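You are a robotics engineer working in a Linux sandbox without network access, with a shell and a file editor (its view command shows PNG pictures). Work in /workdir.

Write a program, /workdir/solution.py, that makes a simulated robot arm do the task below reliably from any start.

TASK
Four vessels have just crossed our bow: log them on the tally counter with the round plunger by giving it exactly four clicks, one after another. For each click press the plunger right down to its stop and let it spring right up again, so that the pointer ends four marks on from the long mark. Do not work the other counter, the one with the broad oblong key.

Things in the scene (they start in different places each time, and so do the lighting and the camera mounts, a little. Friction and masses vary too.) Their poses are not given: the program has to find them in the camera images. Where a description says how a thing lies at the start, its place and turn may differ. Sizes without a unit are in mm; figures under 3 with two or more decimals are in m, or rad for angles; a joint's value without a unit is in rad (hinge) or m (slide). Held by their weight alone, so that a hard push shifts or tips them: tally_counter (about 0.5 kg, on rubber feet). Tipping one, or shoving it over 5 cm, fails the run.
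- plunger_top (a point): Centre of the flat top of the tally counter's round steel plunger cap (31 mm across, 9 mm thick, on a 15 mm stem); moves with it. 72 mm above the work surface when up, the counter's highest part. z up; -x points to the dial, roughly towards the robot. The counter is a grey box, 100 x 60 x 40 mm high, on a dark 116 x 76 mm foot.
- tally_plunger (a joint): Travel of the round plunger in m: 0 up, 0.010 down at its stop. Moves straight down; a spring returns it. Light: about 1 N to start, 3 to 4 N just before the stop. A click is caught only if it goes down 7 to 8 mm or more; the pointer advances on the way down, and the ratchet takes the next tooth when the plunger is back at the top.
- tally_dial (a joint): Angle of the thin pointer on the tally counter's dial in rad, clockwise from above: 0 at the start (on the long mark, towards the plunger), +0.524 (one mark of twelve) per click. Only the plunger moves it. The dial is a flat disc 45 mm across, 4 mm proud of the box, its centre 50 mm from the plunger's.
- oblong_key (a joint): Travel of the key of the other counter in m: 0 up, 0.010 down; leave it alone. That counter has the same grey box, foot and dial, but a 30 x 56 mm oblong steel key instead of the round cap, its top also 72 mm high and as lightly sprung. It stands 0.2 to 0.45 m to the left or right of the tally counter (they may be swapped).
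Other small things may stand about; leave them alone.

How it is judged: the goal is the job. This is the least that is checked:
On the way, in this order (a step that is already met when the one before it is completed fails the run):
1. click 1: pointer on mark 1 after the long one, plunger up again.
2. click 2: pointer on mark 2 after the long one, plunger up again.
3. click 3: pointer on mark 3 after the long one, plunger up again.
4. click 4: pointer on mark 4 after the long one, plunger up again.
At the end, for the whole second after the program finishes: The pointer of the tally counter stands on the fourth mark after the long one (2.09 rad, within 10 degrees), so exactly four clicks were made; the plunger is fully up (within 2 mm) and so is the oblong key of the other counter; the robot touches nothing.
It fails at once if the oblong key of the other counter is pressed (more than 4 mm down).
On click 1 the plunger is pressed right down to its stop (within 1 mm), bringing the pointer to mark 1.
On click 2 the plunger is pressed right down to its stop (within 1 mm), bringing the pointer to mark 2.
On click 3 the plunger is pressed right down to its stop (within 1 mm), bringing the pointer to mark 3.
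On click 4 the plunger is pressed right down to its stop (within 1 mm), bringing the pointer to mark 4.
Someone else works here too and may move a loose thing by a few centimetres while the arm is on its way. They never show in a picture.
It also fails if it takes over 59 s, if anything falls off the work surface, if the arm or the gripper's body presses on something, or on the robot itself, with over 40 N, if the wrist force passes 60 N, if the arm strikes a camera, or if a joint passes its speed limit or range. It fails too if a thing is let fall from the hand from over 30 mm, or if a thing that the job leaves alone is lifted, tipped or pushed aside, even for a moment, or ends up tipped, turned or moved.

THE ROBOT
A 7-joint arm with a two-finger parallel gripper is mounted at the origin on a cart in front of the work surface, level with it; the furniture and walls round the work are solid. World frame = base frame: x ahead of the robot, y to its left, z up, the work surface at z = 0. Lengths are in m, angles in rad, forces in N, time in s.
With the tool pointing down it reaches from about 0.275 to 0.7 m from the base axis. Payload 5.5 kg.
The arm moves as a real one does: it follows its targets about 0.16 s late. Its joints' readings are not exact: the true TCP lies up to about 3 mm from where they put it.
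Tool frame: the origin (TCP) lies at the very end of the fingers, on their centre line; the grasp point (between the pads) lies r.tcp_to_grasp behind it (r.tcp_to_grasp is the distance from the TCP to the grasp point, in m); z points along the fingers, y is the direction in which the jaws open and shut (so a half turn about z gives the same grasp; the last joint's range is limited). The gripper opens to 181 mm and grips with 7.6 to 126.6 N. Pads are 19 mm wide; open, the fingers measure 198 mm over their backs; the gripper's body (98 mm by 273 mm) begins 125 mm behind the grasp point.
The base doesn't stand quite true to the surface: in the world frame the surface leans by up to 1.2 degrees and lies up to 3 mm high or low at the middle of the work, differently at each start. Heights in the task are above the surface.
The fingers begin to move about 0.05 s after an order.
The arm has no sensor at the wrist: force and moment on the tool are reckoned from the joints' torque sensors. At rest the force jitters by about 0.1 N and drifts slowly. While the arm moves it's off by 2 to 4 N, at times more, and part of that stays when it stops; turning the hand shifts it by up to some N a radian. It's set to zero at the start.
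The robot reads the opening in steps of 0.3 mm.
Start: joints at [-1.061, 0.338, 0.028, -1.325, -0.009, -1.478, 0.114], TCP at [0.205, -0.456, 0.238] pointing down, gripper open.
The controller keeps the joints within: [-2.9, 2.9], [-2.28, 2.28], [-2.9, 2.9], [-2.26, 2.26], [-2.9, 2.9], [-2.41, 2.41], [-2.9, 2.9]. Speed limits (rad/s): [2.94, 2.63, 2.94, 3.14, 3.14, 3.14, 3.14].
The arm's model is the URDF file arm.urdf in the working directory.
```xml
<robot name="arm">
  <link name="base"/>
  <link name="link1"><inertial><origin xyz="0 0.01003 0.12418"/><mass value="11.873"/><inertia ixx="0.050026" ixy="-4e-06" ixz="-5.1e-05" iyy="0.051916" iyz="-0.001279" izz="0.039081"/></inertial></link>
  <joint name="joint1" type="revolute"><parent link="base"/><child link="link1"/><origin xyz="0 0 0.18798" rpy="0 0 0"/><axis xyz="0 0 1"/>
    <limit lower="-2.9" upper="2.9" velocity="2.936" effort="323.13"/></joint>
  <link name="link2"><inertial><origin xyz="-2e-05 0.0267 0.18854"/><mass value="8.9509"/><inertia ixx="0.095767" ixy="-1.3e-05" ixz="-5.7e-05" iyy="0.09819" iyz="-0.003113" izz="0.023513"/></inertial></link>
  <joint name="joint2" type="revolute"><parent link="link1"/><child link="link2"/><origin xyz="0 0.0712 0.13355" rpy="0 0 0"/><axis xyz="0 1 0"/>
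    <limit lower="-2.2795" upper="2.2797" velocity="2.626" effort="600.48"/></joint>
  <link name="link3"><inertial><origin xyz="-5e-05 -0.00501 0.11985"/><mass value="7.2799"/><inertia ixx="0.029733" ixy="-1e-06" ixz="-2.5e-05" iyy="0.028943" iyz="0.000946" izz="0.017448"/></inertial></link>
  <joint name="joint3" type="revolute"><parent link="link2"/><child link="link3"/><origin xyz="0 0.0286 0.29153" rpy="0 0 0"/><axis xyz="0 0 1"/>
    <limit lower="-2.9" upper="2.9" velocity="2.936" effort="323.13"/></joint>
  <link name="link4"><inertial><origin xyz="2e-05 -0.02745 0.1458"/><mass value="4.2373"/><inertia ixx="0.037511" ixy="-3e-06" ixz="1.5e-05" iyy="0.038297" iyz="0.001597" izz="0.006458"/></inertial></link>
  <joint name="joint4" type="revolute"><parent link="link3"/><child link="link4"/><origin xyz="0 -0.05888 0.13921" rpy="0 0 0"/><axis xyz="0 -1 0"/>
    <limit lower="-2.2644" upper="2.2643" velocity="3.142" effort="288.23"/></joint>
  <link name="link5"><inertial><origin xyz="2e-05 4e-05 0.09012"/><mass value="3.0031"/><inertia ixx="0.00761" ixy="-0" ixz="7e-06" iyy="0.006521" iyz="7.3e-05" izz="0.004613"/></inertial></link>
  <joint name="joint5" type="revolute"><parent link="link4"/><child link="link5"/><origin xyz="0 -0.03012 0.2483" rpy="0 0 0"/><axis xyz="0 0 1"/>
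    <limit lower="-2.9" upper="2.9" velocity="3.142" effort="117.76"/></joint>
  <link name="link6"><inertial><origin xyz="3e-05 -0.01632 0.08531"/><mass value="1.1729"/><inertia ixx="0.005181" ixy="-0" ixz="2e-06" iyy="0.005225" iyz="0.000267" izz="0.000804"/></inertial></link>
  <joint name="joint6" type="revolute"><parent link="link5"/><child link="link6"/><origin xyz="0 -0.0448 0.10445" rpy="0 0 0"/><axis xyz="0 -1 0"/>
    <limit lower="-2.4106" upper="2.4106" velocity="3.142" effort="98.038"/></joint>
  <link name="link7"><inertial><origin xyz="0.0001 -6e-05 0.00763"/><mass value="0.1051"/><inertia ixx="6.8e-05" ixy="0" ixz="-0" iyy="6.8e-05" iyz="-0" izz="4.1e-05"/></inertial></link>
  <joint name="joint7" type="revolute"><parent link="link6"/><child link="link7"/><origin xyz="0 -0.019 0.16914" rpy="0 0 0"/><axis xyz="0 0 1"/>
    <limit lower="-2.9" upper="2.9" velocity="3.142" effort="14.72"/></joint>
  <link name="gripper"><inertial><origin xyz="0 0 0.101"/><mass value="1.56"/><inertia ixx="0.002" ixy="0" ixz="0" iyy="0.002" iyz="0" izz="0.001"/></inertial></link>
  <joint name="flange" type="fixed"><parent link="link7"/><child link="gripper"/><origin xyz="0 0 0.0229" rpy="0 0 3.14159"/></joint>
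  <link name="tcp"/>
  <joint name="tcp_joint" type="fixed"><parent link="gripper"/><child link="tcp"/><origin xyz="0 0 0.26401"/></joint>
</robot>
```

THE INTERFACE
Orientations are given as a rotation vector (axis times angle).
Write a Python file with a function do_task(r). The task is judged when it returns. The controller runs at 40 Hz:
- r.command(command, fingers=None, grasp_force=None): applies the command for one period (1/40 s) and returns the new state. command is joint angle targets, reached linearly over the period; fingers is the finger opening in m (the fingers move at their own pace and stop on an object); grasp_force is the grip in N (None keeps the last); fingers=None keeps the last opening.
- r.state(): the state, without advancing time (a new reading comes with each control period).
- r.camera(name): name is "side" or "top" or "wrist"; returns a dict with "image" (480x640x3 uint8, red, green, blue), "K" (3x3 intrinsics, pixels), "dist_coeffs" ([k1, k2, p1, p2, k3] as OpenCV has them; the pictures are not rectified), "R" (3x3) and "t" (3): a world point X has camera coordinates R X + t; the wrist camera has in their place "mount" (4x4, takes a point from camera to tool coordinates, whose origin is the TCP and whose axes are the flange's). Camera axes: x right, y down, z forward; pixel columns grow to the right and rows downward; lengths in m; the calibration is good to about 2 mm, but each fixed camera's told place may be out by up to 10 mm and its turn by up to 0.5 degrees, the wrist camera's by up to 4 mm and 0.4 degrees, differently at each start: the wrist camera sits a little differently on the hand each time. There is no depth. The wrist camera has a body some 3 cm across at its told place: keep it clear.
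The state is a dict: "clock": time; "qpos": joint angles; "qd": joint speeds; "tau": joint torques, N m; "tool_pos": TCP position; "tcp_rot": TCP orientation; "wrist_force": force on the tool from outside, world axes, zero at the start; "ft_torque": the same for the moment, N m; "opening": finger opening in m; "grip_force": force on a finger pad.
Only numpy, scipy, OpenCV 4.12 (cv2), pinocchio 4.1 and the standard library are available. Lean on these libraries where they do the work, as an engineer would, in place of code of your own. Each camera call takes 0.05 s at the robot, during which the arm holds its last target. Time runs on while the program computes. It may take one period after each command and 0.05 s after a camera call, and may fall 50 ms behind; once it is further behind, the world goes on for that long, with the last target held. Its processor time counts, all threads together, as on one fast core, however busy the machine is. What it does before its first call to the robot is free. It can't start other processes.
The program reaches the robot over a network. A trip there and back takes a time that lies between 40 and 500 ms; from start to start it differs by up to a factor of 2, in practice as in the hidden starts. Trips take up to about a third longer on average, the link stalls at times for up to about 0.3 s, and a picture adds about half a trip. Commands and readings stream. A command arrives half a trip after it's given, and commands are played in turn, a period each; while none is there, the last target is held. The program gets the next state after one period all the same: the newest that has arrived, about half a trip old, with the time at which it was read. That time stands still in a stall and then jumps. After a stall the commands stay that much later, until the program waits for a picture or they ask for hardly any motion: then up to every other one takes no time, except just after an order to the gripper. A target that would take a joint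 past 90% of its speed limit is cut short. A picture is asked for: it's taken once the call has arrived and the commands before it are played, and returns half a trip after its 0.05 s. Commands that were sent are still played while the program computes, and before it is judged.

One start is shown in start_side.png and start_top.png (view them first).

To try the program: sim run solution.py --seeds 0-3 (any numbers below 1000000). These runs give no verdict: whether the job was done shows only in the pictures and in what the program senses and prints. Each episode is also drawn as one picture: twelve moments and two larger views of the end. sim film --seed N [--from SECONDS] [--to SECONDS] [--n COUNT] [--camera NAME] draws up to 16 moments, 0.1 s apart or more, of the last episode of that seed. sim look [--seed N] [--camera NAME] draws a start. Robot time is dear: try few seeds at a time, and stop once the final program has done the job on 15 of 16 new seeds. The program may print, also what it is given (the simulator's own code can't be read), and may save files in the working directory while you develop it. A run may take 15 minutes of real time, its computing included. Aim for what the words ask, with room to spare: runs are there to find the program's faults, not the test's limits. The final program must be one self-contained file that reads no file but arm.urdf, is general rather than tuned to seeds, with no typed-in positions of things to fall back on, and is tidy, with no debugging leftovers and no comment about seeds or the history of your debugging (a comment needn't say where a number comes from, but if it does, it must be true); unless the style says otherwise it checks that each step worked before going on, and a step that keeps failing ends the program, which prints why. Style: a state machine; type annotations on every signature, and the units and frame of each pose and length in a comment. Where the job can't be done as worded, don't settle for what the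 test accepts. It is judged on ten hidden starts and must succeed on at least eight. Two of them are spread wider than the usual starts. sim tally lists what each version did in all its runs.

View /workdir/start_side.png

View /workdir/start_top.png

```bash
cd /workdir; ls -la; cat arm.urdf | head -80; sim --help; nproc; which python python3; python3 -c "import cv2, pinocchio, scipy; print(cv2.__version__, pinocchio.__version__, scipy.__version__)"
```

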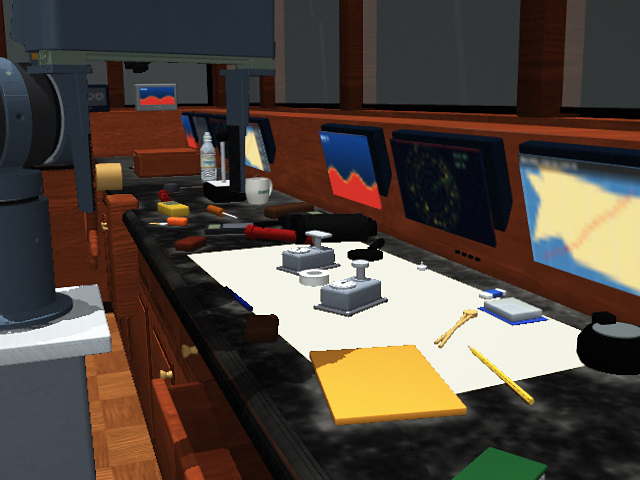

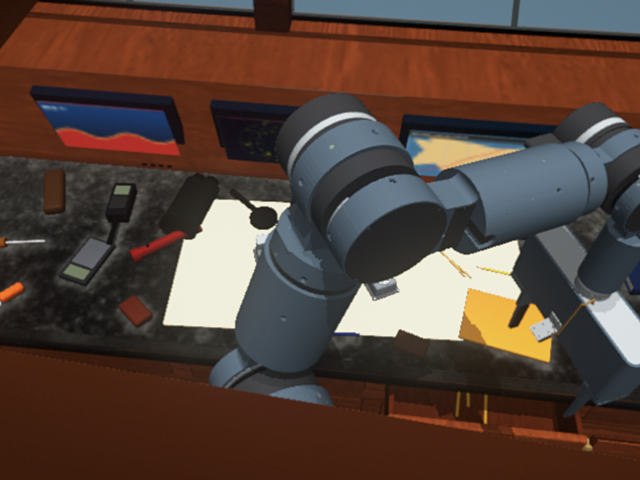

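```text
total 828
drwxr-xr-x  3 agent agent   4096 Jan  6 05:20 .
drwxr-xr-x 23 root  root    4096 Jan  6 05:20 ..
-rw-r--r--  1 agent agent   3493 Jan  1  1970 arm.urdf
drwxr-xr-x  2 agent agent   4096 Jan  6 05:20 pics
-rw-r--r--  1 agent agent 438053 Jan  1  1970 start_side.png
-rw-r--r--  1 agent agent 389598 Jan  1  1970 start_top.png
<robot name="arm">
  <link name="base"/>
  <link name="link1"><inertial><origin xyz="0 0.01003 0.12418"/><mass value="11.873"/><inertia ixx="0.050026" ixy="-4e-06" ixz="-5.1e-05" iyy="0.051916" iyz="-0.001279" izz="0.039081"/></inertial></link>
  <joint name="joint1" type="revolute"><parent link="base"/><child link="link1"/><origin xyz="0 0 0.18798" rpy="0 0 0"/><axis xyz="0 0 1"/>
    <limit lower="-2.9" upper="2.9" velocity="2.936" effort="323.13"/></joint>
  <link name="link2"><inertial><origin xyz="-2e-05 0.0267 0.18854"/><mass value="8.9509"/><inertia ixx="0.095767" ixy="-1.3e-05" ixz="-5.7e-05" iyy="0.09819" iyz="-0.003113" izz="0.023513"/></inertial></link>
  <joint name="joint2" type="revolute"><parent link="link1"/><child link="link2"/><origin xyz="0 0.0712 0.13355" rpy="0 0 0"/><axis xyz="0 1 0"/>
    <limit lower="-2.2795" upper="2.2797" velocity="2.626" effort="600.48"/></joint>
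  <link name="link3"><inertial><origin xyz="-5e-05 -0.00501 0.11985"/><mass value="7.2799"/><inertia ixx="0.029733" ixy="-1e-06" ixz="-2.5e-05" iyy="0.028943" iyz="0.000946" izz="0.017448"/></inertial></link>
  <joint name="joint3" type="revolute"><parent link="link2"/><child link="link3"/><origin xyz="0 0.0286 0.29153" rpy="0 0 0"/><axis xyz="0 0 1"/>
    <limit lower="-2.9" upper="2.9" velocity="2.936" effort="323.13"/></joint>
  <link name="link4"><inertial><origin xyz="2e-05 -0.02745 0.1458"/><mass value="4.2373"/><inertia ixx="0.037511" ixy="-3e-06" ixz="1.5e-05" iyy="0.038297" iyz="0.001597" izz="0.006458"/></inertial></link>
  <joint name="joint4" type="revolute"><parent link="link3"/><child link="link4"/><origin xyz="0 -0.05888 0.13921" rpy="0 0 0"/><axis xyz="0 -1 0"/>
    <limit lower="-2.2644" upper="2.2643" velocity="3.142" effort="288.23"/></joint>
  <link name="link5"><inertial><origin xyz="2e-05 4e-05 0.09012"/><mass value="3.0031"/><inertia ixx="0.00761" ixy="-0" ixz="7e-06" iyy="0.006521" iyz="7.3e-05" izz="0.004613"/></inertial></link>
  <joint name="joint5" type="revolute"><parent link="link4"/><child link="link5"/><origin xyz="0 -0.03012 0.2483" rpy="0 0 0"/><axis xyz="0 0 1"/>
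    <limit lower="-2.9" upper="2.9" velocity="3.142" effort="117.76"/></joint>
  <link name="link6"><inertial><origin xyz="3e-05 -0.01632 0.08531"/><mass value="1.1729"/><inertia ixx="0.005181" ixy="-0" ixz="2e-06" iyy="0.005225" iyz="0.000267" izz="0.000804"/></inertial></link>
  <joint name="joint6" type="revolute"><parent link="link5"/><child link="link6"/><origin xyz="0 -0.0448 0.10445" rpy="0 0 0"/><axis xyz="0 -1 0"/>
    <limit lower="-2.4106" upper="2.4106" velocity="3.142" effort="98.038"/></joint>
  <link name="link7"><inertial><origin xyz="0.0001 -6e-05 0.00763"/><mass value="0.1051"/><inertia ixx="6.8e-05" ixy="0" ixz="-0" iyy="6.8e-05" iyz="-0" izz="4.1e-05"/></inertial></link>
  <joint name="joint7" type="revolute"><parent link="link6"/><child link="link7"/><origin xyz="0 -0.019 0.16914" rpy="0 0 0"/><axis xyz="0 0 1"/>
    <limit lower="-2.9" upper="2.9" velocity="3.142" effort="14.72"/></joint>
  <link name="gripper"><inertial><origin xyz="0 0 0.101"/><mass value="1.56"/><inertia ixx="0.002" ixy="0" ixz="0" iyy="0.002" iyz="0" izz="0.001"/></inertial></link>
  <joint name="flange" type="fixed"><parent link="link7"/><child link="gripper"/><origin xyz="0 0 0.0229" rpy="0 0 3.14159"/></joint>
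  <link name="tcp"/>
  <joint name="tcp_joint" type="fixed"><parent link="gripper"/><child link="tcp"/><origin xyz="0 0 0.26401"/></joint>
</robot>usage: sim [-h] {run,look,film,tally} ...

positional arguments:
  {run,look,film,tally}

options:
  -h, --help            show this help message and exit
4
/bin/python
/bin/python3
4.12.0 4.1.0 1.16.1
```

```bash
cd /workdir; sim run --help; sim look --help; sim film --help; sim tally --help; ls pics; for s in 1 2 3 4 5 6; do sim look --seed $s; done; ls pics
```

```text
usage: sim run [-h] [--seeds SEEDS] [--film] program

positional arguments:
  program

options:
  -h, --help     show this help message and exit
  --seeds SEEDS
  --film
usage: sim look [-h] [--seed SEED] [--camera CAMERA]

options:
  -h, --help       show this help message and exit
  --seed SEED
  --camera CAMERA
usage: sim film [-h] [--seed SEED] [--from START] [--to STOP] [--n N]
                [--camera CAMERA]

options:
  -h, --help       show this help message and exit
  --seed SEED
  --from START
  --to STOP
  --n N
  --camera CAMERA
usage: sim tally [-h] [program]

positional arguments:
  program

options:
  -h, --help  show this help message and exit
picture: /workdir/pics/look_1.png
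picture: /workdir/pics/look_2.png
picture: /workdir/pics/look_3.png
picture: /workdir/pics/look_4.png
picture: /workdir/pics/look_5.png
picture: /workdir/pics/look_6.png
look_1.png
look_2.png
look_3.png
look_4.png
look_5.png
look_6.png
```

View /workdir/pics/look_1.png

View /workdir/pics/look_2.png

View /workdir/pics/look_3.png

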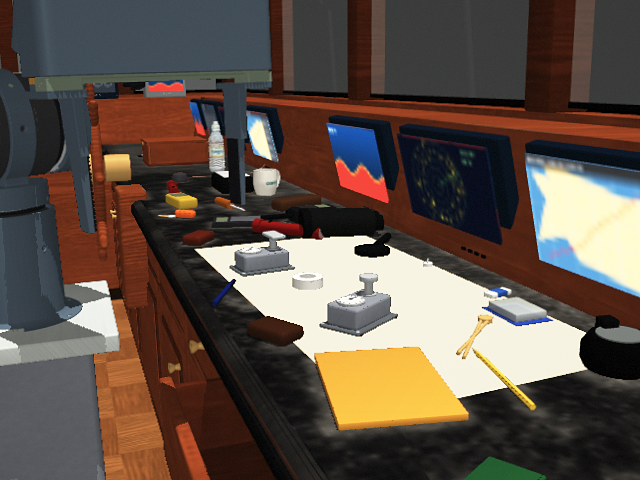

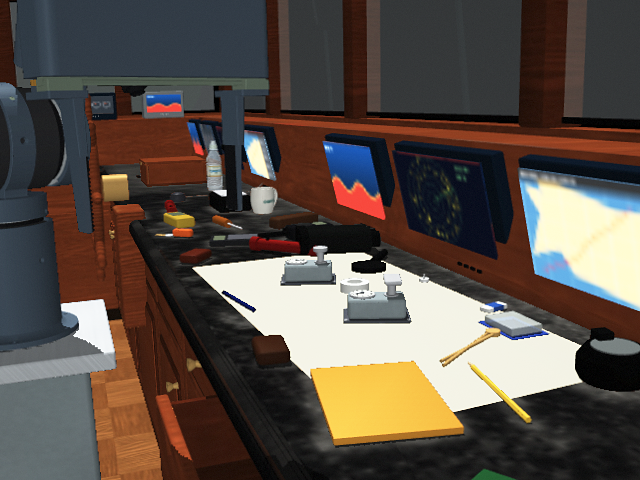

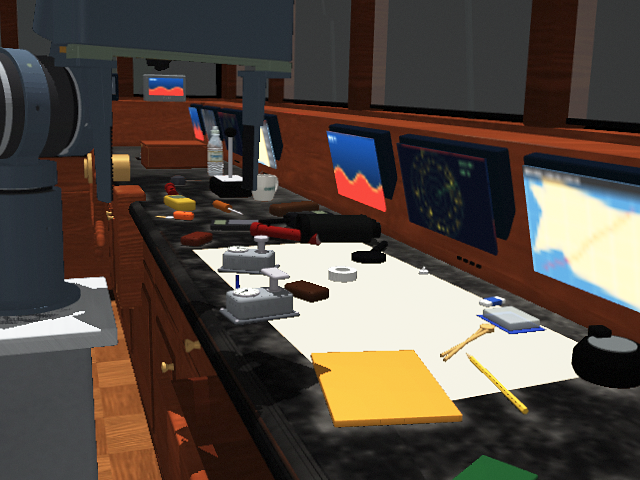

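```bash
cd /workdir; mkdir -p dev data; cat > dev/probe0.py <<'E'
import numpy as np, cv2, pickle
np.set_printoptions(precision=4, suppress=True, linewidth=150)
def do_task(r):
    s=r.state(); print(s); print([a for a in dir(r) if not a.startswith('_')], r.tcp_to_grasp)
    for n in ['side','top','wrist']:
        c=r.camera(n)
        print(n,{k:v for k,v in c.items() if k!='image'})
        if 'R' in c: print('pos',-np.array(c['R']).T@c['t'])
        cv2.imwrite(f'/workdir/data/p0_{n}.png',c['image'][...,::-1])
        print(r.state()['clock'])
E
sim run dev/probe0.py --seeds 1; ls data pics
```

```text
seed 1: ran (1.92 s)
  peaks (forces smoothed over 0.04 s; joint_speed as a share of its limit): {'wrist_N': 0.02, 'joint_speed': 0.0}
  printed:
    {'clock': 0.0, 'qpos': array([-1.0612,  0.3387,  0.0281, -1.3255, -0.0092, -1.4785,  0.1141]), 'qd': array([-0.0007, -0.0002,  0.0006,  0.0009,  0.0005,  0.0001, -0.    ]), 'tau': array([  0.7204, -70.5291,  -2.8609,  25.776 ,  -2.231 ,   0.0269,   0.0092]), 'tool_pos': array([ 0.2051, -0.4557,  0.2381]), 'tcp_rot': array([-2.6376,  1.7055,  0.0013]), 'wrist_force': array([0., 0., 0.]), 'ft_torque': array([ 0.0044, -0.0101,  0.003 ]), 'grip_force': 0.0, 'opening': 0.18088}
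    ['PlanningError', 'camera', 'command', 'state', 'tcp_to_grasp'] 0.0115
    side {'K': array([[696.8639,   0.    , 321.7454],
           [  0.    , 696.8639, 242.3515],
           [  0.    ,   0.    ,   1.    ]]), 'dist_coeffs': array([-0.0563,  0.    ,  0.    ,  0.    ,  0.    ]), 'R': array([[ 0.9376, -0.3466, -0.0272],
           [-0.1071, -0.2136, -0.971 ],
           [ 0.3308,  0.9133, -0.2374]]), 't': array([-0.5162,  0.1235,  1.1693])}
    pos [ 0.1104 -1.2205  0.3835]
    0.15
    top {'K': array([[600.5933,   0.    , 313.3284],
           [  0.    , 600.5933, 246.5683],
           [  0.    ,   0.    ,   1.    ]]), 'dist_coeffs': array([0.0246, 0.    , 0.    , 0.    , 0.    ]), 'R': array([[ 0.0511, -0.9985, -0.0177],
           [-0.8038, -0.0306, -0.5941],
           [ 0.5927,  0.0446, -0.8042]]), 't': array([-0.0329,  0.4686,  1.226 ])}
    pos [-0.3484 -0.0732  1.2638]
    0.3667
    wrist {'K': array([[381.4462,   0.    , 315.9128],
           [  0.    , 381.4462, 246.2614],
           [  0.    ,   0.    ,   1.    ]]), 'dist_coeffs': array([-0.0444,  0.    ,  0.    ,  0.    ,  0.    ]), 'mount': array([[-0.0003, -0.9799, -0.1993,  0.0722],
           [ 1.    , -0.0003, -0.0004,  0.015 ],
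           [ 0.0003, -0.1993,  0.9799, -0.2446],
           [ 0.    ,  0.    ,  0.    ,  1.    ]])}
    0.5667
1 run
data:
p0_side.png
p0_top.png
p0_wrist.png

pics:
look_1.png
look_2.png
look_3.png
look_4.png
look_5.png
look_6.png
```

View /workdir/data/p0_wrist.png

```bash
cd /workdir; for s in 7 8 9 10 11 12 13 14 15 16 17 18; do sim look --seed $s >/dev/null; done; python3 -c "
import cv2,numpy as np
ims=[cv2.imread(f'pics/look_{i}.png')[170:420,140:600] for i in range(4,19)]
cv2.imwrite('data/m.png',np.vstack([np.hstack(ims[i:i+3]) for i in range(0,15,3)]))"; sim tally
```

View /workdir/data/m.png

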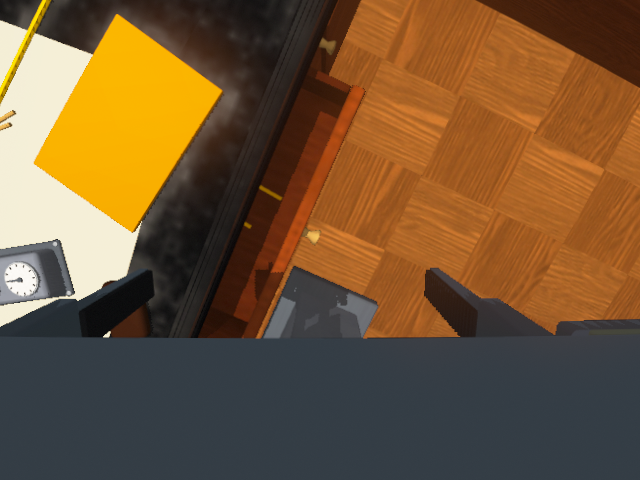

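```text
version 1, dev/probe0.py: 1 runs, on seeds 1; peak wrist force 0 N, highest fall 0 mm, largest shift of a thing to be left alone 0 mm
The program as it stands hasn't run.
```

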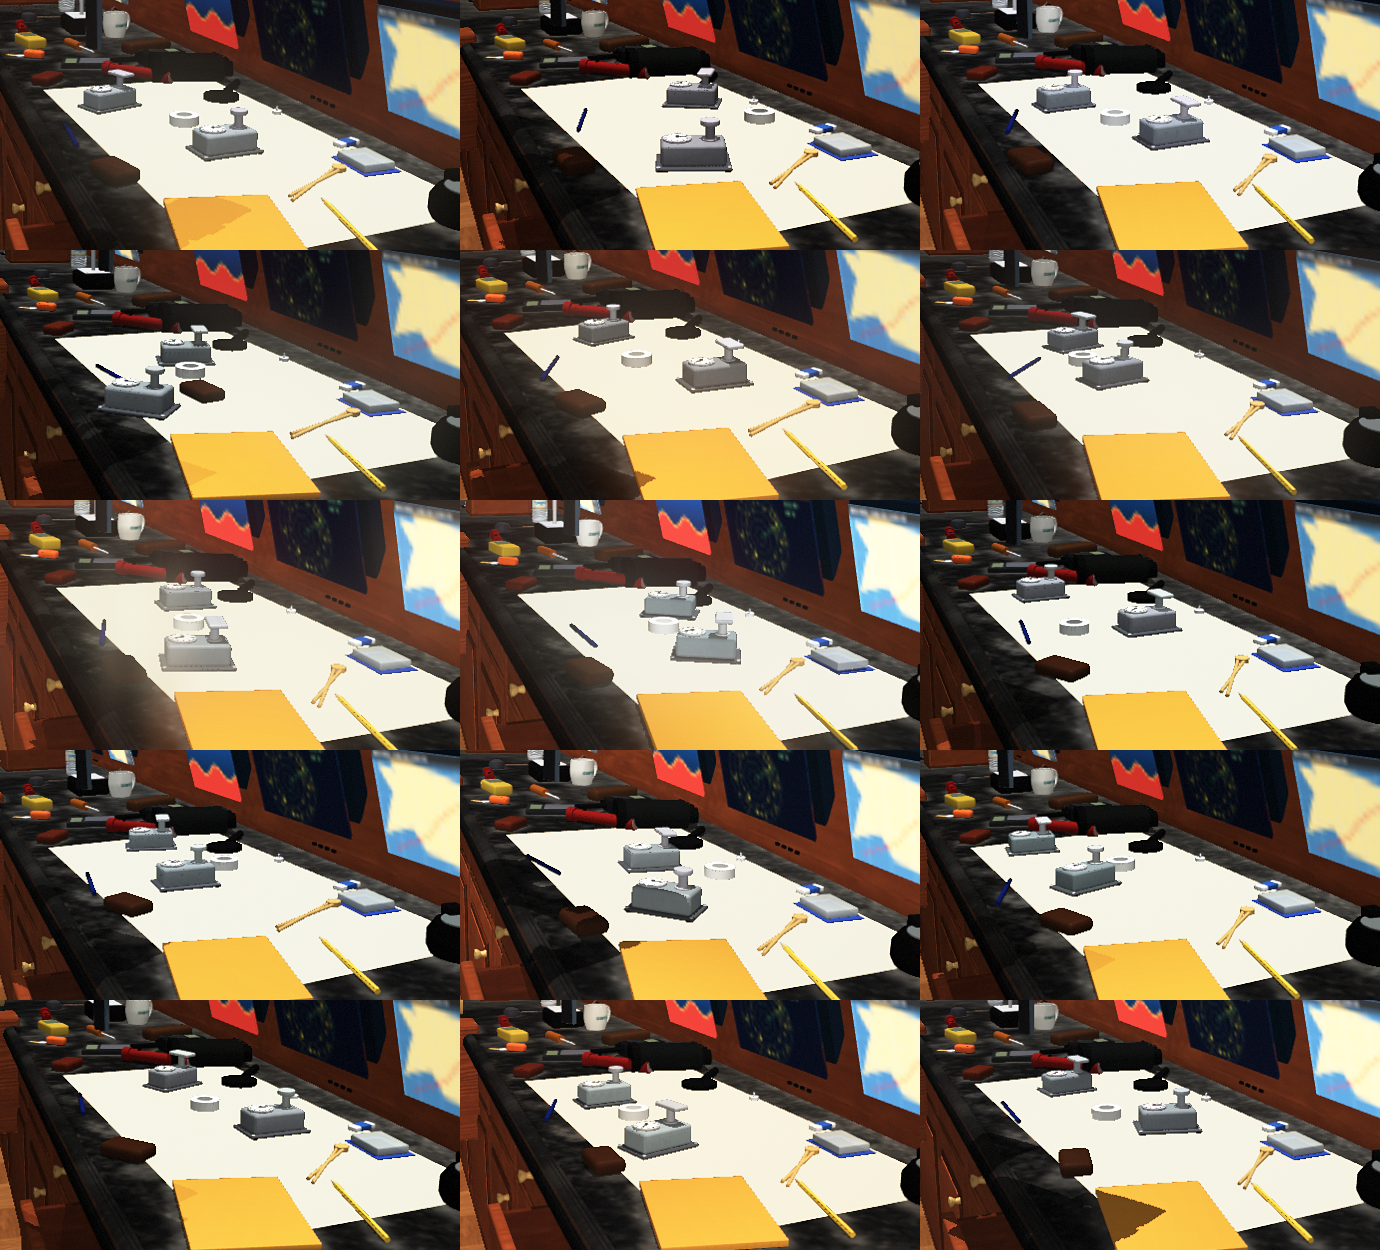

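```bash
cd /workdir; cat > dev/geo.py <<'E'
import numpy as np, cv2
np.set_printoptions(precision=3, suppress=True)
S=dict(K=np.array([[696.86,0,321.7],[0,696.86,242.35],[0,0,1]]),d=np.array([-0.0563,0,0,0,0]),R=np.array([[0.9376,-0.3466,-0.0272],[-0.1071,-0.2136,-0.971],[0.3308,0.9133,-0.2374]]),t=np.array([-0.5162,0.1235,1.1693]))
T=dict(K=np.array([[600.59,0,313.3],[0,600.59,246.57],[0,0,1]]),d=np.array([0.0246,0,0,0,0]),R=np.array([[0.0511,-0.9985,-0.0177],[-0.8038,-0.0306,-0.5941],[0.5927,0.0446,-0.8042]]),t=np.array([-0.0329,0.4686,1.226]))
def bp(c,u,v,z):
    p=cv2.undistortPoints(np.array([[[u,v]]],float),c['K'],c['d'])[0,0]; d=c['R'].T@[*p,1]; o=-c['R'].T@c['t']; return o+d*(z-o[2])/d[2]
for n,u,v,z in [('papNL',195,249,0),('papFR',585,333,0),('wallbase',470,265,0),('wallbase',560,303,0),('cap',369,277,.072),('key',274,234,.072),('edge',250,400,0)]: print(n,bp(S,u,v,z))
for c,n in((S,'side'),(T,'top')):
    im=cv2.imread(f'data/p0_{n}.png')
    for x,z,col in[(0.7,0,(0,255,0)),(0.8,0,(0,255,255)),(0.75,.2,(255,0,0)),(0.8,.2,(255,255,0)),(0.85,.2,(255,0,255))]:
        P=np.array([[x,y,z] for y in np.linspace(-.5,.8,20)])
        uv=cv2.projectPoints(P,cv2.Rodrigues(c['R'])[0],c['t'],c['K'],c['d'])[0]
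        cv2.polylines(im,[uv.astype(np.int32)],False,col)
    cv2.imwrite(f'data/g_{n}.png',im)
cv2.imwrite('data/m.png',np.hstack([cv2.imread('data/g_side.png'),cv2.imread('data/g_top.png')]))
E
python3 dev/geo.py
```

View /workdir/data/m.png

```text
papNL [0.363 0.325 0.   ]
papFR [ 0.799 -0.451  0.   ]
wallbase [ 0.846 -0.059  0.   ]
wallbase [ 0.855 -0.325  0.   ]
cap [ 0.532 -0.268  0.072]
key [0.483 0.087 0.072]
edge [ 0.287 -0.461  0.   ]
```

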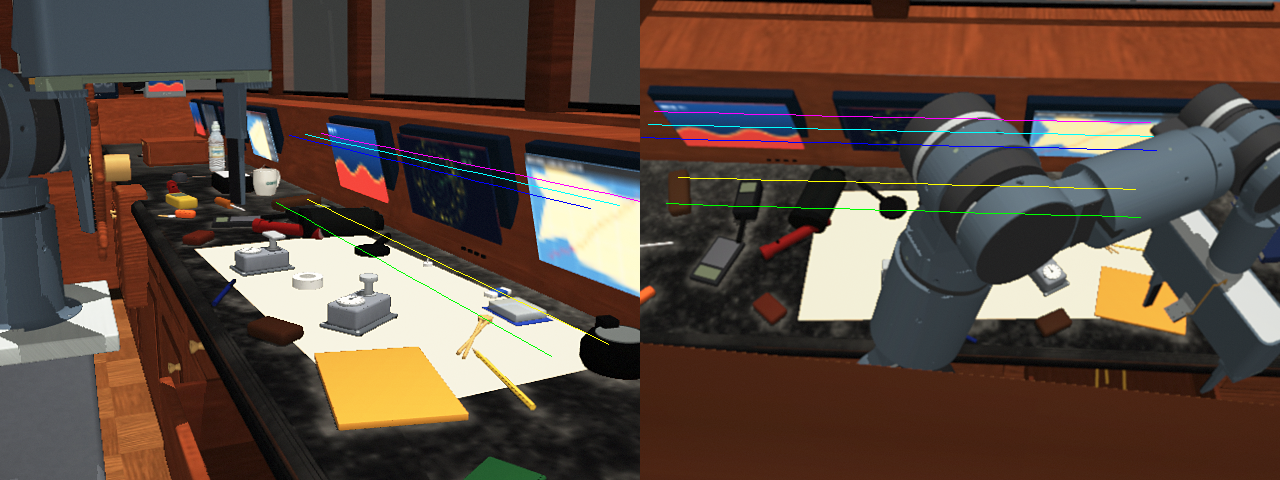

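```bash
cd /workdir; cat > dev/base.py <<'E'
import numpy as np, cv2, pickle, time
import pinocchio as pin
from scipy.spatial.transform import Rotation as Rot
np.set_printoptions(precision=4, suppress=True, linewidth=150)
M=pin.buildModelFromUrdf('/workdir/arm.urdf'); D=M.createData(); F=M.getFrameId('tcp')
def fk(q):
    pin.framesForwardKinematics(M,D,q); return D.oMf[F].copy()
def down(yaw): return Rot.from_euler('z',yaw).as_matrix()@np.diag([1.,-1,-1])
def ik(p,yaw,q):
    q=q.copy(); R=down(yaw); free=[0,1,3,4,5,6]
    for i in range(30):
        T=fk(q); e=np.r_[p-T.translation,pin.log3(R@T.rotation.T)]
        if np.abs(e).max()<1e-6: break
        J=pin.computeFrameJacobian(M,D,q,F,pin.LOCAL_WORLD_ALIGNED)[:,free]
        q[free]+=np.linalg.solve(J.T@J+1e-6*np.eye(6),J.T@e)
    return q
class A:
    def __init__(s,r):
        s.r=r; s.s=r.state(); s.q=np.array(s.s['qpos']); T=fk(s.q); s.p=T.translation.copy(); s.yaw=np.arctan2(T.rotation[1,0],T.rotation[0,0]); s.log=[]; s.shots=[]; s.f=None
    def step(s):
        s.s=s.r.command(s.q,fingers=s.f); s.log.append((s.p.copy(),s.s))
    def move(s,p,yaw,T,lin=False):
        p=np.array(p,float); p0,y0=s.p.copy(),s.yaw; n=int(T*40)
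        for i in range(1,n+1):
            u=i/n; b=u if lin else u**3*(10-15*u+6*u*u)
            s.p=p0+(p-p0)*b; s.yaw=y0+(yaw-y0)*b; s.q=ik(s.p,s.yaw,s.q); s.step()
    def hold(s,T):
        for i in range(int(T*40)): s.step()
    def shot(s,n='wrist'):
        c=s.r.camera(n); s.step(); c['state']=s.s; c['p']=s.p.copy(); c['yaw']=s.yaw; c['name']=n; s.shots.append(c); return c
    def save(s,tag):
        pickle.dump((s.log,s.shots),open(f'/workdir/data/{tag}.pkl','wb'))
E
cat dev/base.py > dev/probe1.py; cat >> dev/probe1.py <<'E'
def do_task(r):
    a=A(r); a.f=0.0
    a.move([0.45,-0.05,0.28],0,2.5); a.hold(.6); a.shot()
    for yaw in (0,np.pi/2):
        a.move([0.532,-0.268,0.15],yaw,2.2); a.hold(.6); a.shot()
        a.move([0.532,-0.268,0.105],yaw,1); a.hold(.6); a.shot()
    a.move([0.532,-0.268,0.15],np.pi/2,1)
    a.move([0.532,-0.268,0.15],-np.pi/2,3.5); a.hold(.6); a.shot()
    a.move([0.532,-0.268,0.105],-2.6,2); a.hold(.6); a.shot(); print(a.q)
    a.save('p1')
    cv2.imwrite('/workdir/data/m.png',np.vstack([np.hstack([c['image'][...,::-1] for c in (a.shots+a.shots[:1])[i:i+2]]) for i in range(0,8,2)]))
E
sim run dev/probe1.py --seeds 1
```

View /workdir/data/m.png

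```text
seed 1: ran (22.72 s, 0.09 s of it while the program computed)
  peaks (forces smoothed over 0.04 s; joint_speed as a share of its limit): {'wrist_N': 1.27, 'joint_speed': 0.53}
  printed:
    [-0.3935  0.6313  0.0281 -1.2471 -0.0174 -1.2634  2.2345]
seed 1 drawn, picture: /workdir/pics/film_2_1.png
1 run
```

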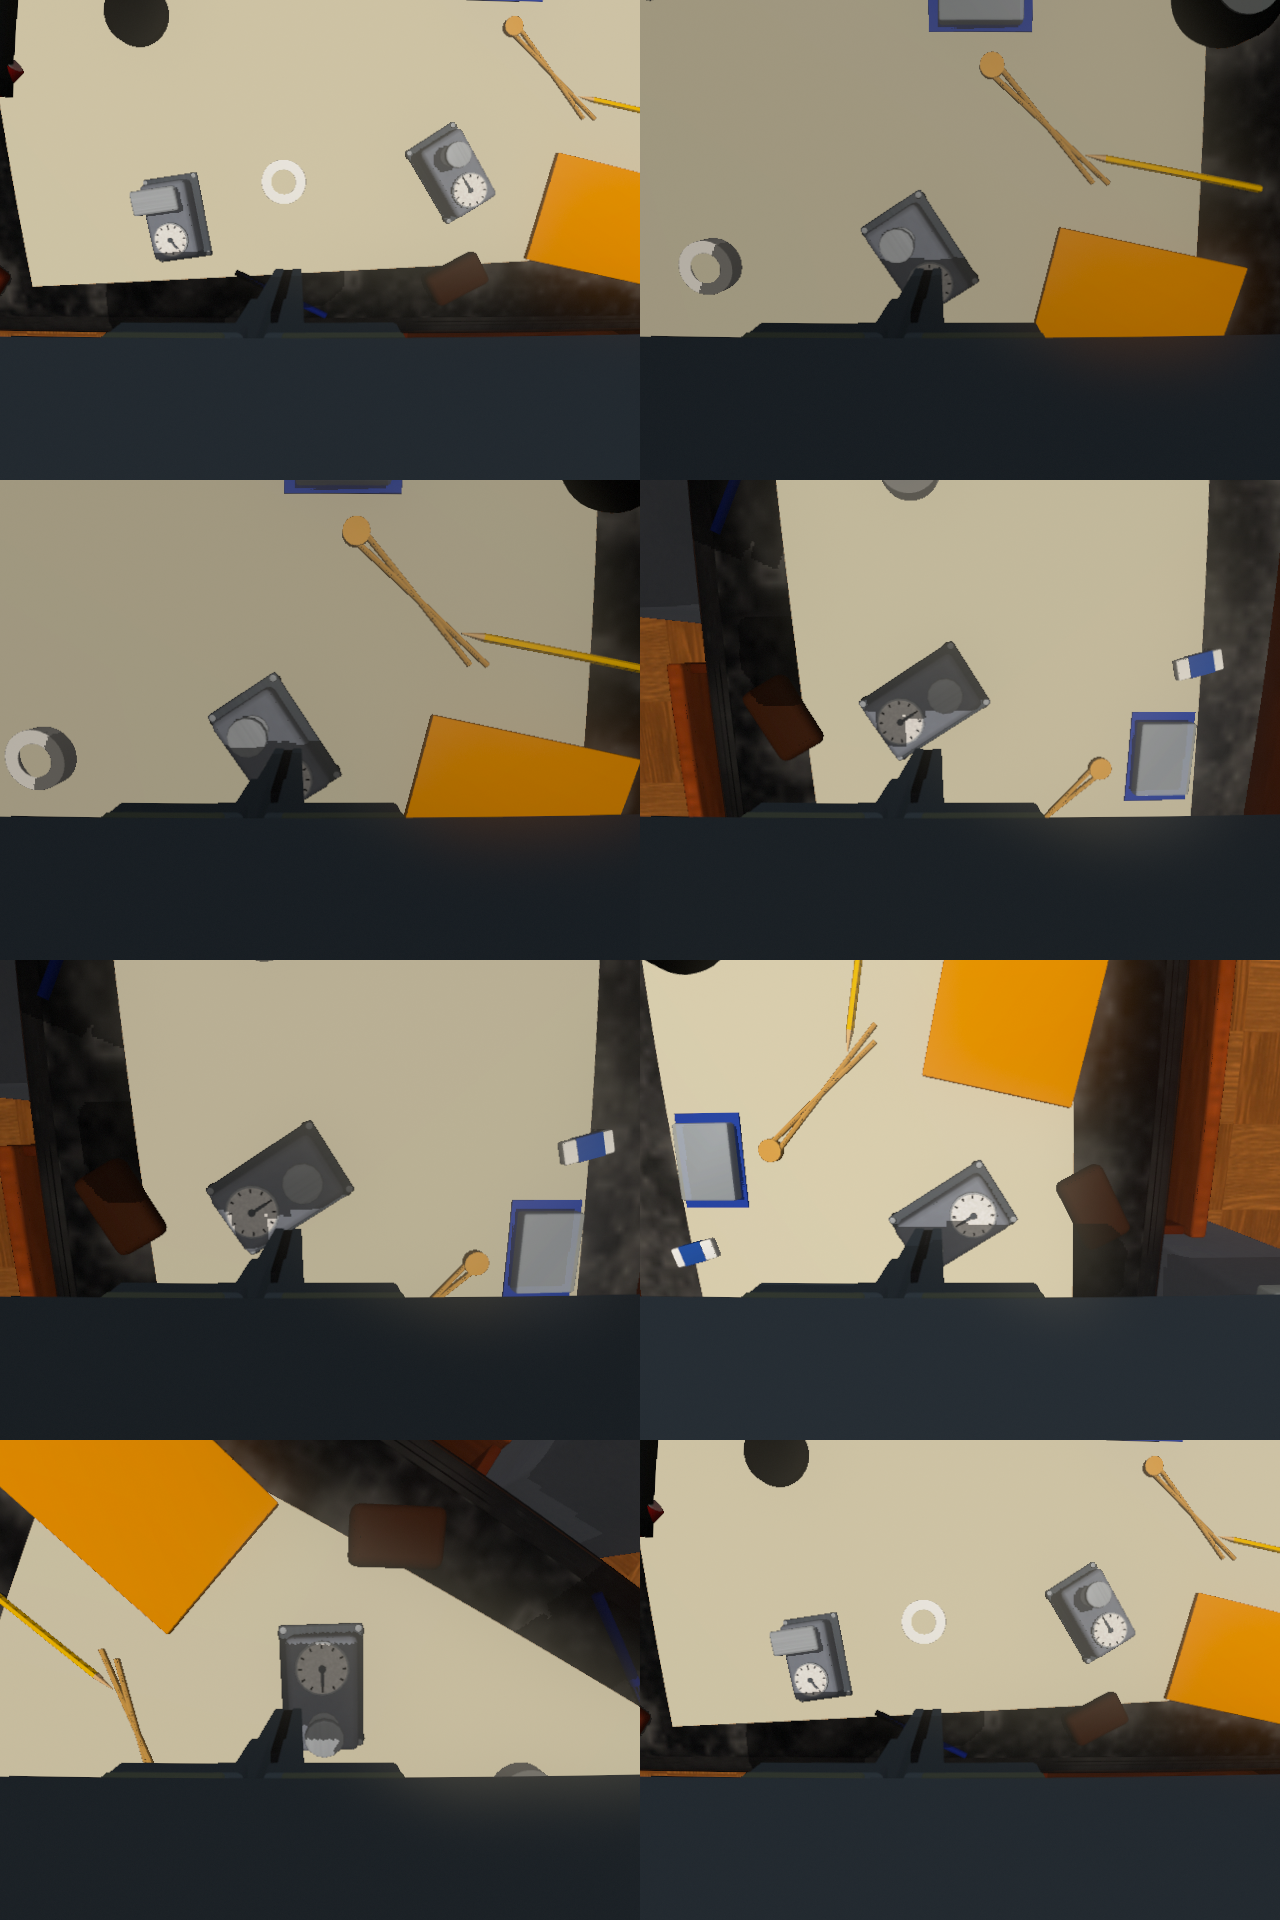

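```bash
cd /workdir; cat > dev/v1.py <<'E'
exec(open('dev/base.py').read())
log,shots=pickle.load(open('data/p1.pkl','rb'))
def cam(c):
    T=fk(np.array(c['state']['qpos'])).homogeneous@c['mount']; return T
def rect(c,cx,cy,z,half=.08,res=.0002):
    T=cam(c); n=int(2*half/res); u=np.arange(n)*res-half
    X,Y=np.meshgrid(cx-u,cy-u,indexing='ij'); P=np.stack([X,Y,0*X+z],-1).reshape(-1,3)
    Pc=(P-T[:3,3])@T[:3,:3]; x=Pc[:,:2]/Pc[:,2:]; x=x*(1+c['dist_coeffs'][0]*(x**2).sum(1))[:,None]
    uv=(x*c['K'][0,0]+c['K'][:2,2]).reshape(n,n,2).astype(np.float32)
    return cv2.remap(c['image'][...,::-1].copy(),uv[...,0],uv[...,1],cv2.INTER_CUBIC)
ims=[rect(shots[0],.51,-.25,.044),rect(shots[0],.46,.1,.044),rect(shots[4],.51,-.25,.044),rect(shots[6],.51,-.25,.044)]
cv2.imwrite('data/m.png',np.vstack([np.hstack(ims[:2]),np.hstack(ims[2:])]))
for i in range(0,len(log),8):
    p,s=log[i]; print(i,round(s['clock'],3),p,s['tool_pos']-p,s['wrist_force'])
E
python3 dev/v1.py | head -70; python3 -c "import matplotlib"
```

View /workdir/data/m.png

```text
0 0.0 [ 0.2051 -0.4557  0.2381] [-0. -0. -0.] [0. 0. 0.]
8 0.175 [ 0.2066 -0.4531  0.2383] [-0.0015 -0.0026 -0.0003] [-0.0039 -0.0081 -0.0462]
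16 0.375 [ 0.2142 -0.4405  0.2396] [-0.009  -0.0149 -0.0011] [-0.0921 -0.5187 -0.3668]
24 0.567 [ 0.2304 -0.4137  0.2424] [-0.0206 -0.0331 -0.0035] [-0.0214 -1.2289  0.4553]
32 0.775 [ 0.2553 -0.3725  0.2467] [-0.0316 -0.0519 -0.0053] [-0.627   0.7833 -1.6049]
40 0.975 [ 0.2871 -0.3198  0.2521] [-0.0419 -0.0691 -0.0066] [-0.2133  1.5141  0.922 ]
48 1.175 [ 0.3229 -0.2605  0.2582] [-0.0484 -0.081  -0.0073] [1.228  2.4442 0.4787]
56 1.375 [ 0.3593 -0.2003  0.2645] [-0.0476 -0.0857 -0.0072] [0.7404 0.8457 1.0172]
64 1.575 [ 0.3924 -0.1454  0.2701] [-0.0447 -0.0798 -0.007 ] [2.4102 2.6796 0.1199]
72 1.775 [ 0.4192 -0.101   0.2747] [-0.0443 -0.0706 -0.0076] [ 0.2098  2.268  -0.9323]
80 1.975 [ 0.4376 -0.0705  0.2779] [-0.0329 -0.0525 -0.0043] [2.0432 4.7951 0.8685]
88 2.175 [ 0.4473 -0.0545  0.2795] [-0.02   -0.0303 -0.0027] [ 0.4089  3.7625 -2.4835]
96 2.375 [ 0.4499 -0.0501  0.28  ] [-0.0086 -0.0114 -0.0006] [ 1.4937  5.4342 -0.7299]
104 2.575 [ 0.45 -0.05  0.28] [-0.0017 -0.0024 -0.0004] [ 0.5066  5.2273 -0.9963]
112 2.775 [ 0.45 -0.05  0.28] [-0.0004 -0.0009  0.    ] [-0.0359  5.0932 -1.4954]
120 2.975 [ 0.45 -0.05  0.28] [-0.0001 -0.0007  0.0002] [-0.3448  5.2103 -1.4708]
128 3.4 [ 0.4501 -0.0502  0.2799] [-0.0001 -0.0001  0.0002] [-0.3019  5.3749 -1.0842]
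136 3.6 [ 0.4517 -0.0545  0.2773] [-0.0017  0.0045  0.0026] [ 0.3523  5.4605 -1.1731]
144 3.8 [ 0.4566 -0.0677  0.2695] [-0.0069  0.017   0.0092] [ 0.3666  7.5025 -1.8497]
152 3.992 [ 0.4654 -0.091   0.2556] [-0.0107  0.0303  0.0177] [-0.184   5.9322  0.4261]
160 4.2 [ 0.4773 -0.1227  0.2367] [-0.0147  0.0404  0.0237] [1.2907 4.3558 0.0702]
168 4.4 [ 0.491 -0.159  0.215] [-0.0182  0.0479  0.0271] [ 0.3828  5.1846 -0.7162]
176 4.6 [ 0.5047 -0.1953  0.1933] [-0.0191  0.0508  0.0283] [0.6182 4.7457 1.0875]
184 4.8 [ 0.5166 -0.227   0.1744] [-0.0174  0.0469  0.0257] [2.8698 5.7967 1.0916]
192 4.992 [ 0.5254 -0.2503  0.1605] [-0.0144  0.0377  0.0198] [1.8804 3.0719 0.2125]
200 5.2 [ 0.5303 -0.2635  0.1527] [-0.0088  0.0221  0.0113] [2.3645 5.8598 1.6819]
208 5.4 [ 0.5319 -0.2678  0.1501] [-0.0035  0.0092  0.0046] [1.9582 4.5737 2.0227]
216 5.592 [ 0.532 -0.268  0.15 ] [-0.0006  0.0021  0.0009] [0.7917 4.5588 1.1442]
224 5.8 [ 0.532 -0.268  0.15 ] [0.0001 0.0005 0.0005] [0.2739 4.3792 1.4274]
232 5.992 [ 0.532 -0.268  0.15 ] [0.0002 0.0003 0.0004] [-0.4573  4.5287  1.4509]
240 6.417 [ 0.532  -0.268   0.1498] [0.     0.     0.0002] [-0.5816  4.627   1.3223]
248 6.617 [ 0.532  -0.268   0.1441] [ 0.0002 -0.      0.0059] [-0.471   4.7449  1.325 ]
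256 6.817 [ 0.532  -0.268   0.1296] [ 0.0039 -0.0015  0.0194] [0.8752 5.3047 2.2299]
264 7.017 [ 0.532  -0.268   0.1139] [ 0.0019 -0.0007  0.0217] [3.7562 3.8688 1.6621]
272 7.217 [ 0.532  -0.268   0.1057] [ 0.0004 -0.0001  0.013 ] [1.3897 3.331  0.7154]
280 7.417 [ 0.532 -0.268  0.105] [-0.0001  0.0001  0.003 ] [0.3313 3.1629 1.2285]
288 7.617 [ 0.532 -0.268  0.105] [ 0.0001 -0.      0.0004] [-0.1894  4.0605  1.3325]
296 7.817 [ 0.532 -0.268  0.105] [ 0.0002 -0.      0.0002] [0.3093 3.7932 1.7852]
304 8.233 [ 0.532 -0.268  0.105] [0.0001 0.     0.0001] [0.6653 3.6679 1.9107]
312 8.425 [ 0.532  -0.268   0.1056] [ 0.0001  0.     -0.0005] [0.6668 3.3955 2.0074]
320 8.625 [ 0.532  -0.268   0.1078] [ 0.0001  0.     -0.0027] [0.5013 3.9502 2.3501]
328 8.825 [ 0.532  -0.268   0.1121] [ 0.0001  0.     -0.007 ] [0.0731 4.1415 2.0216]
336 9.033 [ 0.532  -0.268   0.1182] [-0.0033  0.0013 -0.0131] [ 1.5635  4.5801 -0.955 ]
344 9.233 [ 0.532  -0.268   0.1256] [-0.0041  0.0015 -0.0171] [ 2.2683  5.3889 -0.1513]
352 9.425 [ 0.532  -0.268   0.1332] [-0.0041  0.0014 -0.0185] [ 0.4149  4.9129 -1.965 ]
360 9.633 [ 0.532 -0.268  0.14 ] [-0.004   0.0012 -0.0174] [-0.6042  6.3463  0.4865]
368 9.833 [ 0.532  -0.268   0.1453] [-0.0039  0.001  -0.0155] [-1.9285  5.7918 -0.4958]
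376 10.033 [ 0.532  -0.268   0.1486] [-0.0038  0.0009 -0.0128] [-1.1609  5.8799 -1.089 ]
384 10.233 [ 0.532  -0.268   0.1499] [-0.0038  0.0008 -0.0101] [-0.2631  5.5347 -1.4199]
392 10.425 [ 0.532 -0.268  0.15 ] [-0.0037  0.0007 -0.0079] [-1.0342  6.0511 -0.4583]
400 10.633 [ 0.532 -0.268  0.15 ] [-0.0013 -0.0003 -0.0025] [-0.6994  7.0694 -0.8319]
408 10.833 [ 0.532 -0.268  0.15 ] [-0.0006 -0.0006 -0.0006] [-0.2538  6.5599 -0.7628]
416 11.258 [ 0.532 -0.268  0.15 ] [-0.0003 -0.0007 -0.    ] [-0.0852  6.5394 -1.0505]
424 11.458 [ 0.532  -0.268   0.1464] [-0.0003 -0.0007  0.0036] [-0.0548  6.4864 -1.0089]
432 11.658 [ 0.532  -0.268   0.1337] [ 0.0001 -0.0009  0.0163] [-1.0426  6.3909 -0.9511]
440 11.858 [ 0.532  -0.268   0.1174] [ 0.0025 -0.0016  0.0253] [-1.3748  4.5098  0.6048]
448 12.058 [ 0.532  -0.268   0.1068] [ 0.0006 -0.0005  0.0172] [-1.2866  4.9005  1.4177]
456 12.258 [ 0.532 -0.268  0.105] [-0.0003  0.      0.0048] [-1.8882  6.0552  0.6538]
464 12.458 [ 0.532 -0.268  0.105] [0.     0.     0.0006] [-2.405   5.7447  2.1591]
472 12.65 [ 0.532 -0.268  0.105] [ 0.0002 -0.0001  0.0003] [-2.5424  6.2832  2.7793]
480 13.083 [ 0.532 -0.268  0.105] [ 0.0001 -0.      0.0002] [-2.6141  6.2815  2.7903]
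488 13.283 [ 0.532  -0.268   0.1076] [-0.      0.     -0.0027] [-2.231   6.7473  2.9812]
496 13.483 [ 0.532  -0.268   0.1193] [-0.0001  0.0001 -0.0145] [-2.1433  6.5678  3.1008]
504 13.675 [ 0.532  -0.268   0.1357] [-0.004   0.0019 -0.0272] [-1.5118  6.4055 -0.9421]
512 13.883 [ 0.532  -0.268   0.1474] [-0.0006  0.0002 -0.0185] [-1.8834  7.6457 -2.2167]
520 14.083 [ 0.532 -0.268  0.15 ] [ 0.0002 -0.0004 -0.006 ] [-1.8269  7.2573 -0.0101]
528 14.283 [ 0.532 -0.268  0.15 ] [-0.0001 -0.0004 -0.0009] [-1.7548  7.4532 -0.5458]
536 14.483 [ 0.532 -0.268  0.15 ] [-0.0004 -0.0003 -0.0004] [-2.1249  7.2491 -1.07  ]
544 14.683 [ 0.532 -0.268  0.15 ] [-0.0002  0.0001 -0.0004] [-1.581   7.8696 -0.7979]
552 14.883 [ 0.532 -0.268  0.15 ] [-0.0001  0.     -0.0003] [-1.643   8.1201 -0.9982]
Traceback (most recent call last):
  File "<string>", line 1, in <module>
    import matplotlib
ModuleNotFoundError: No module named 'matplotlib'
```

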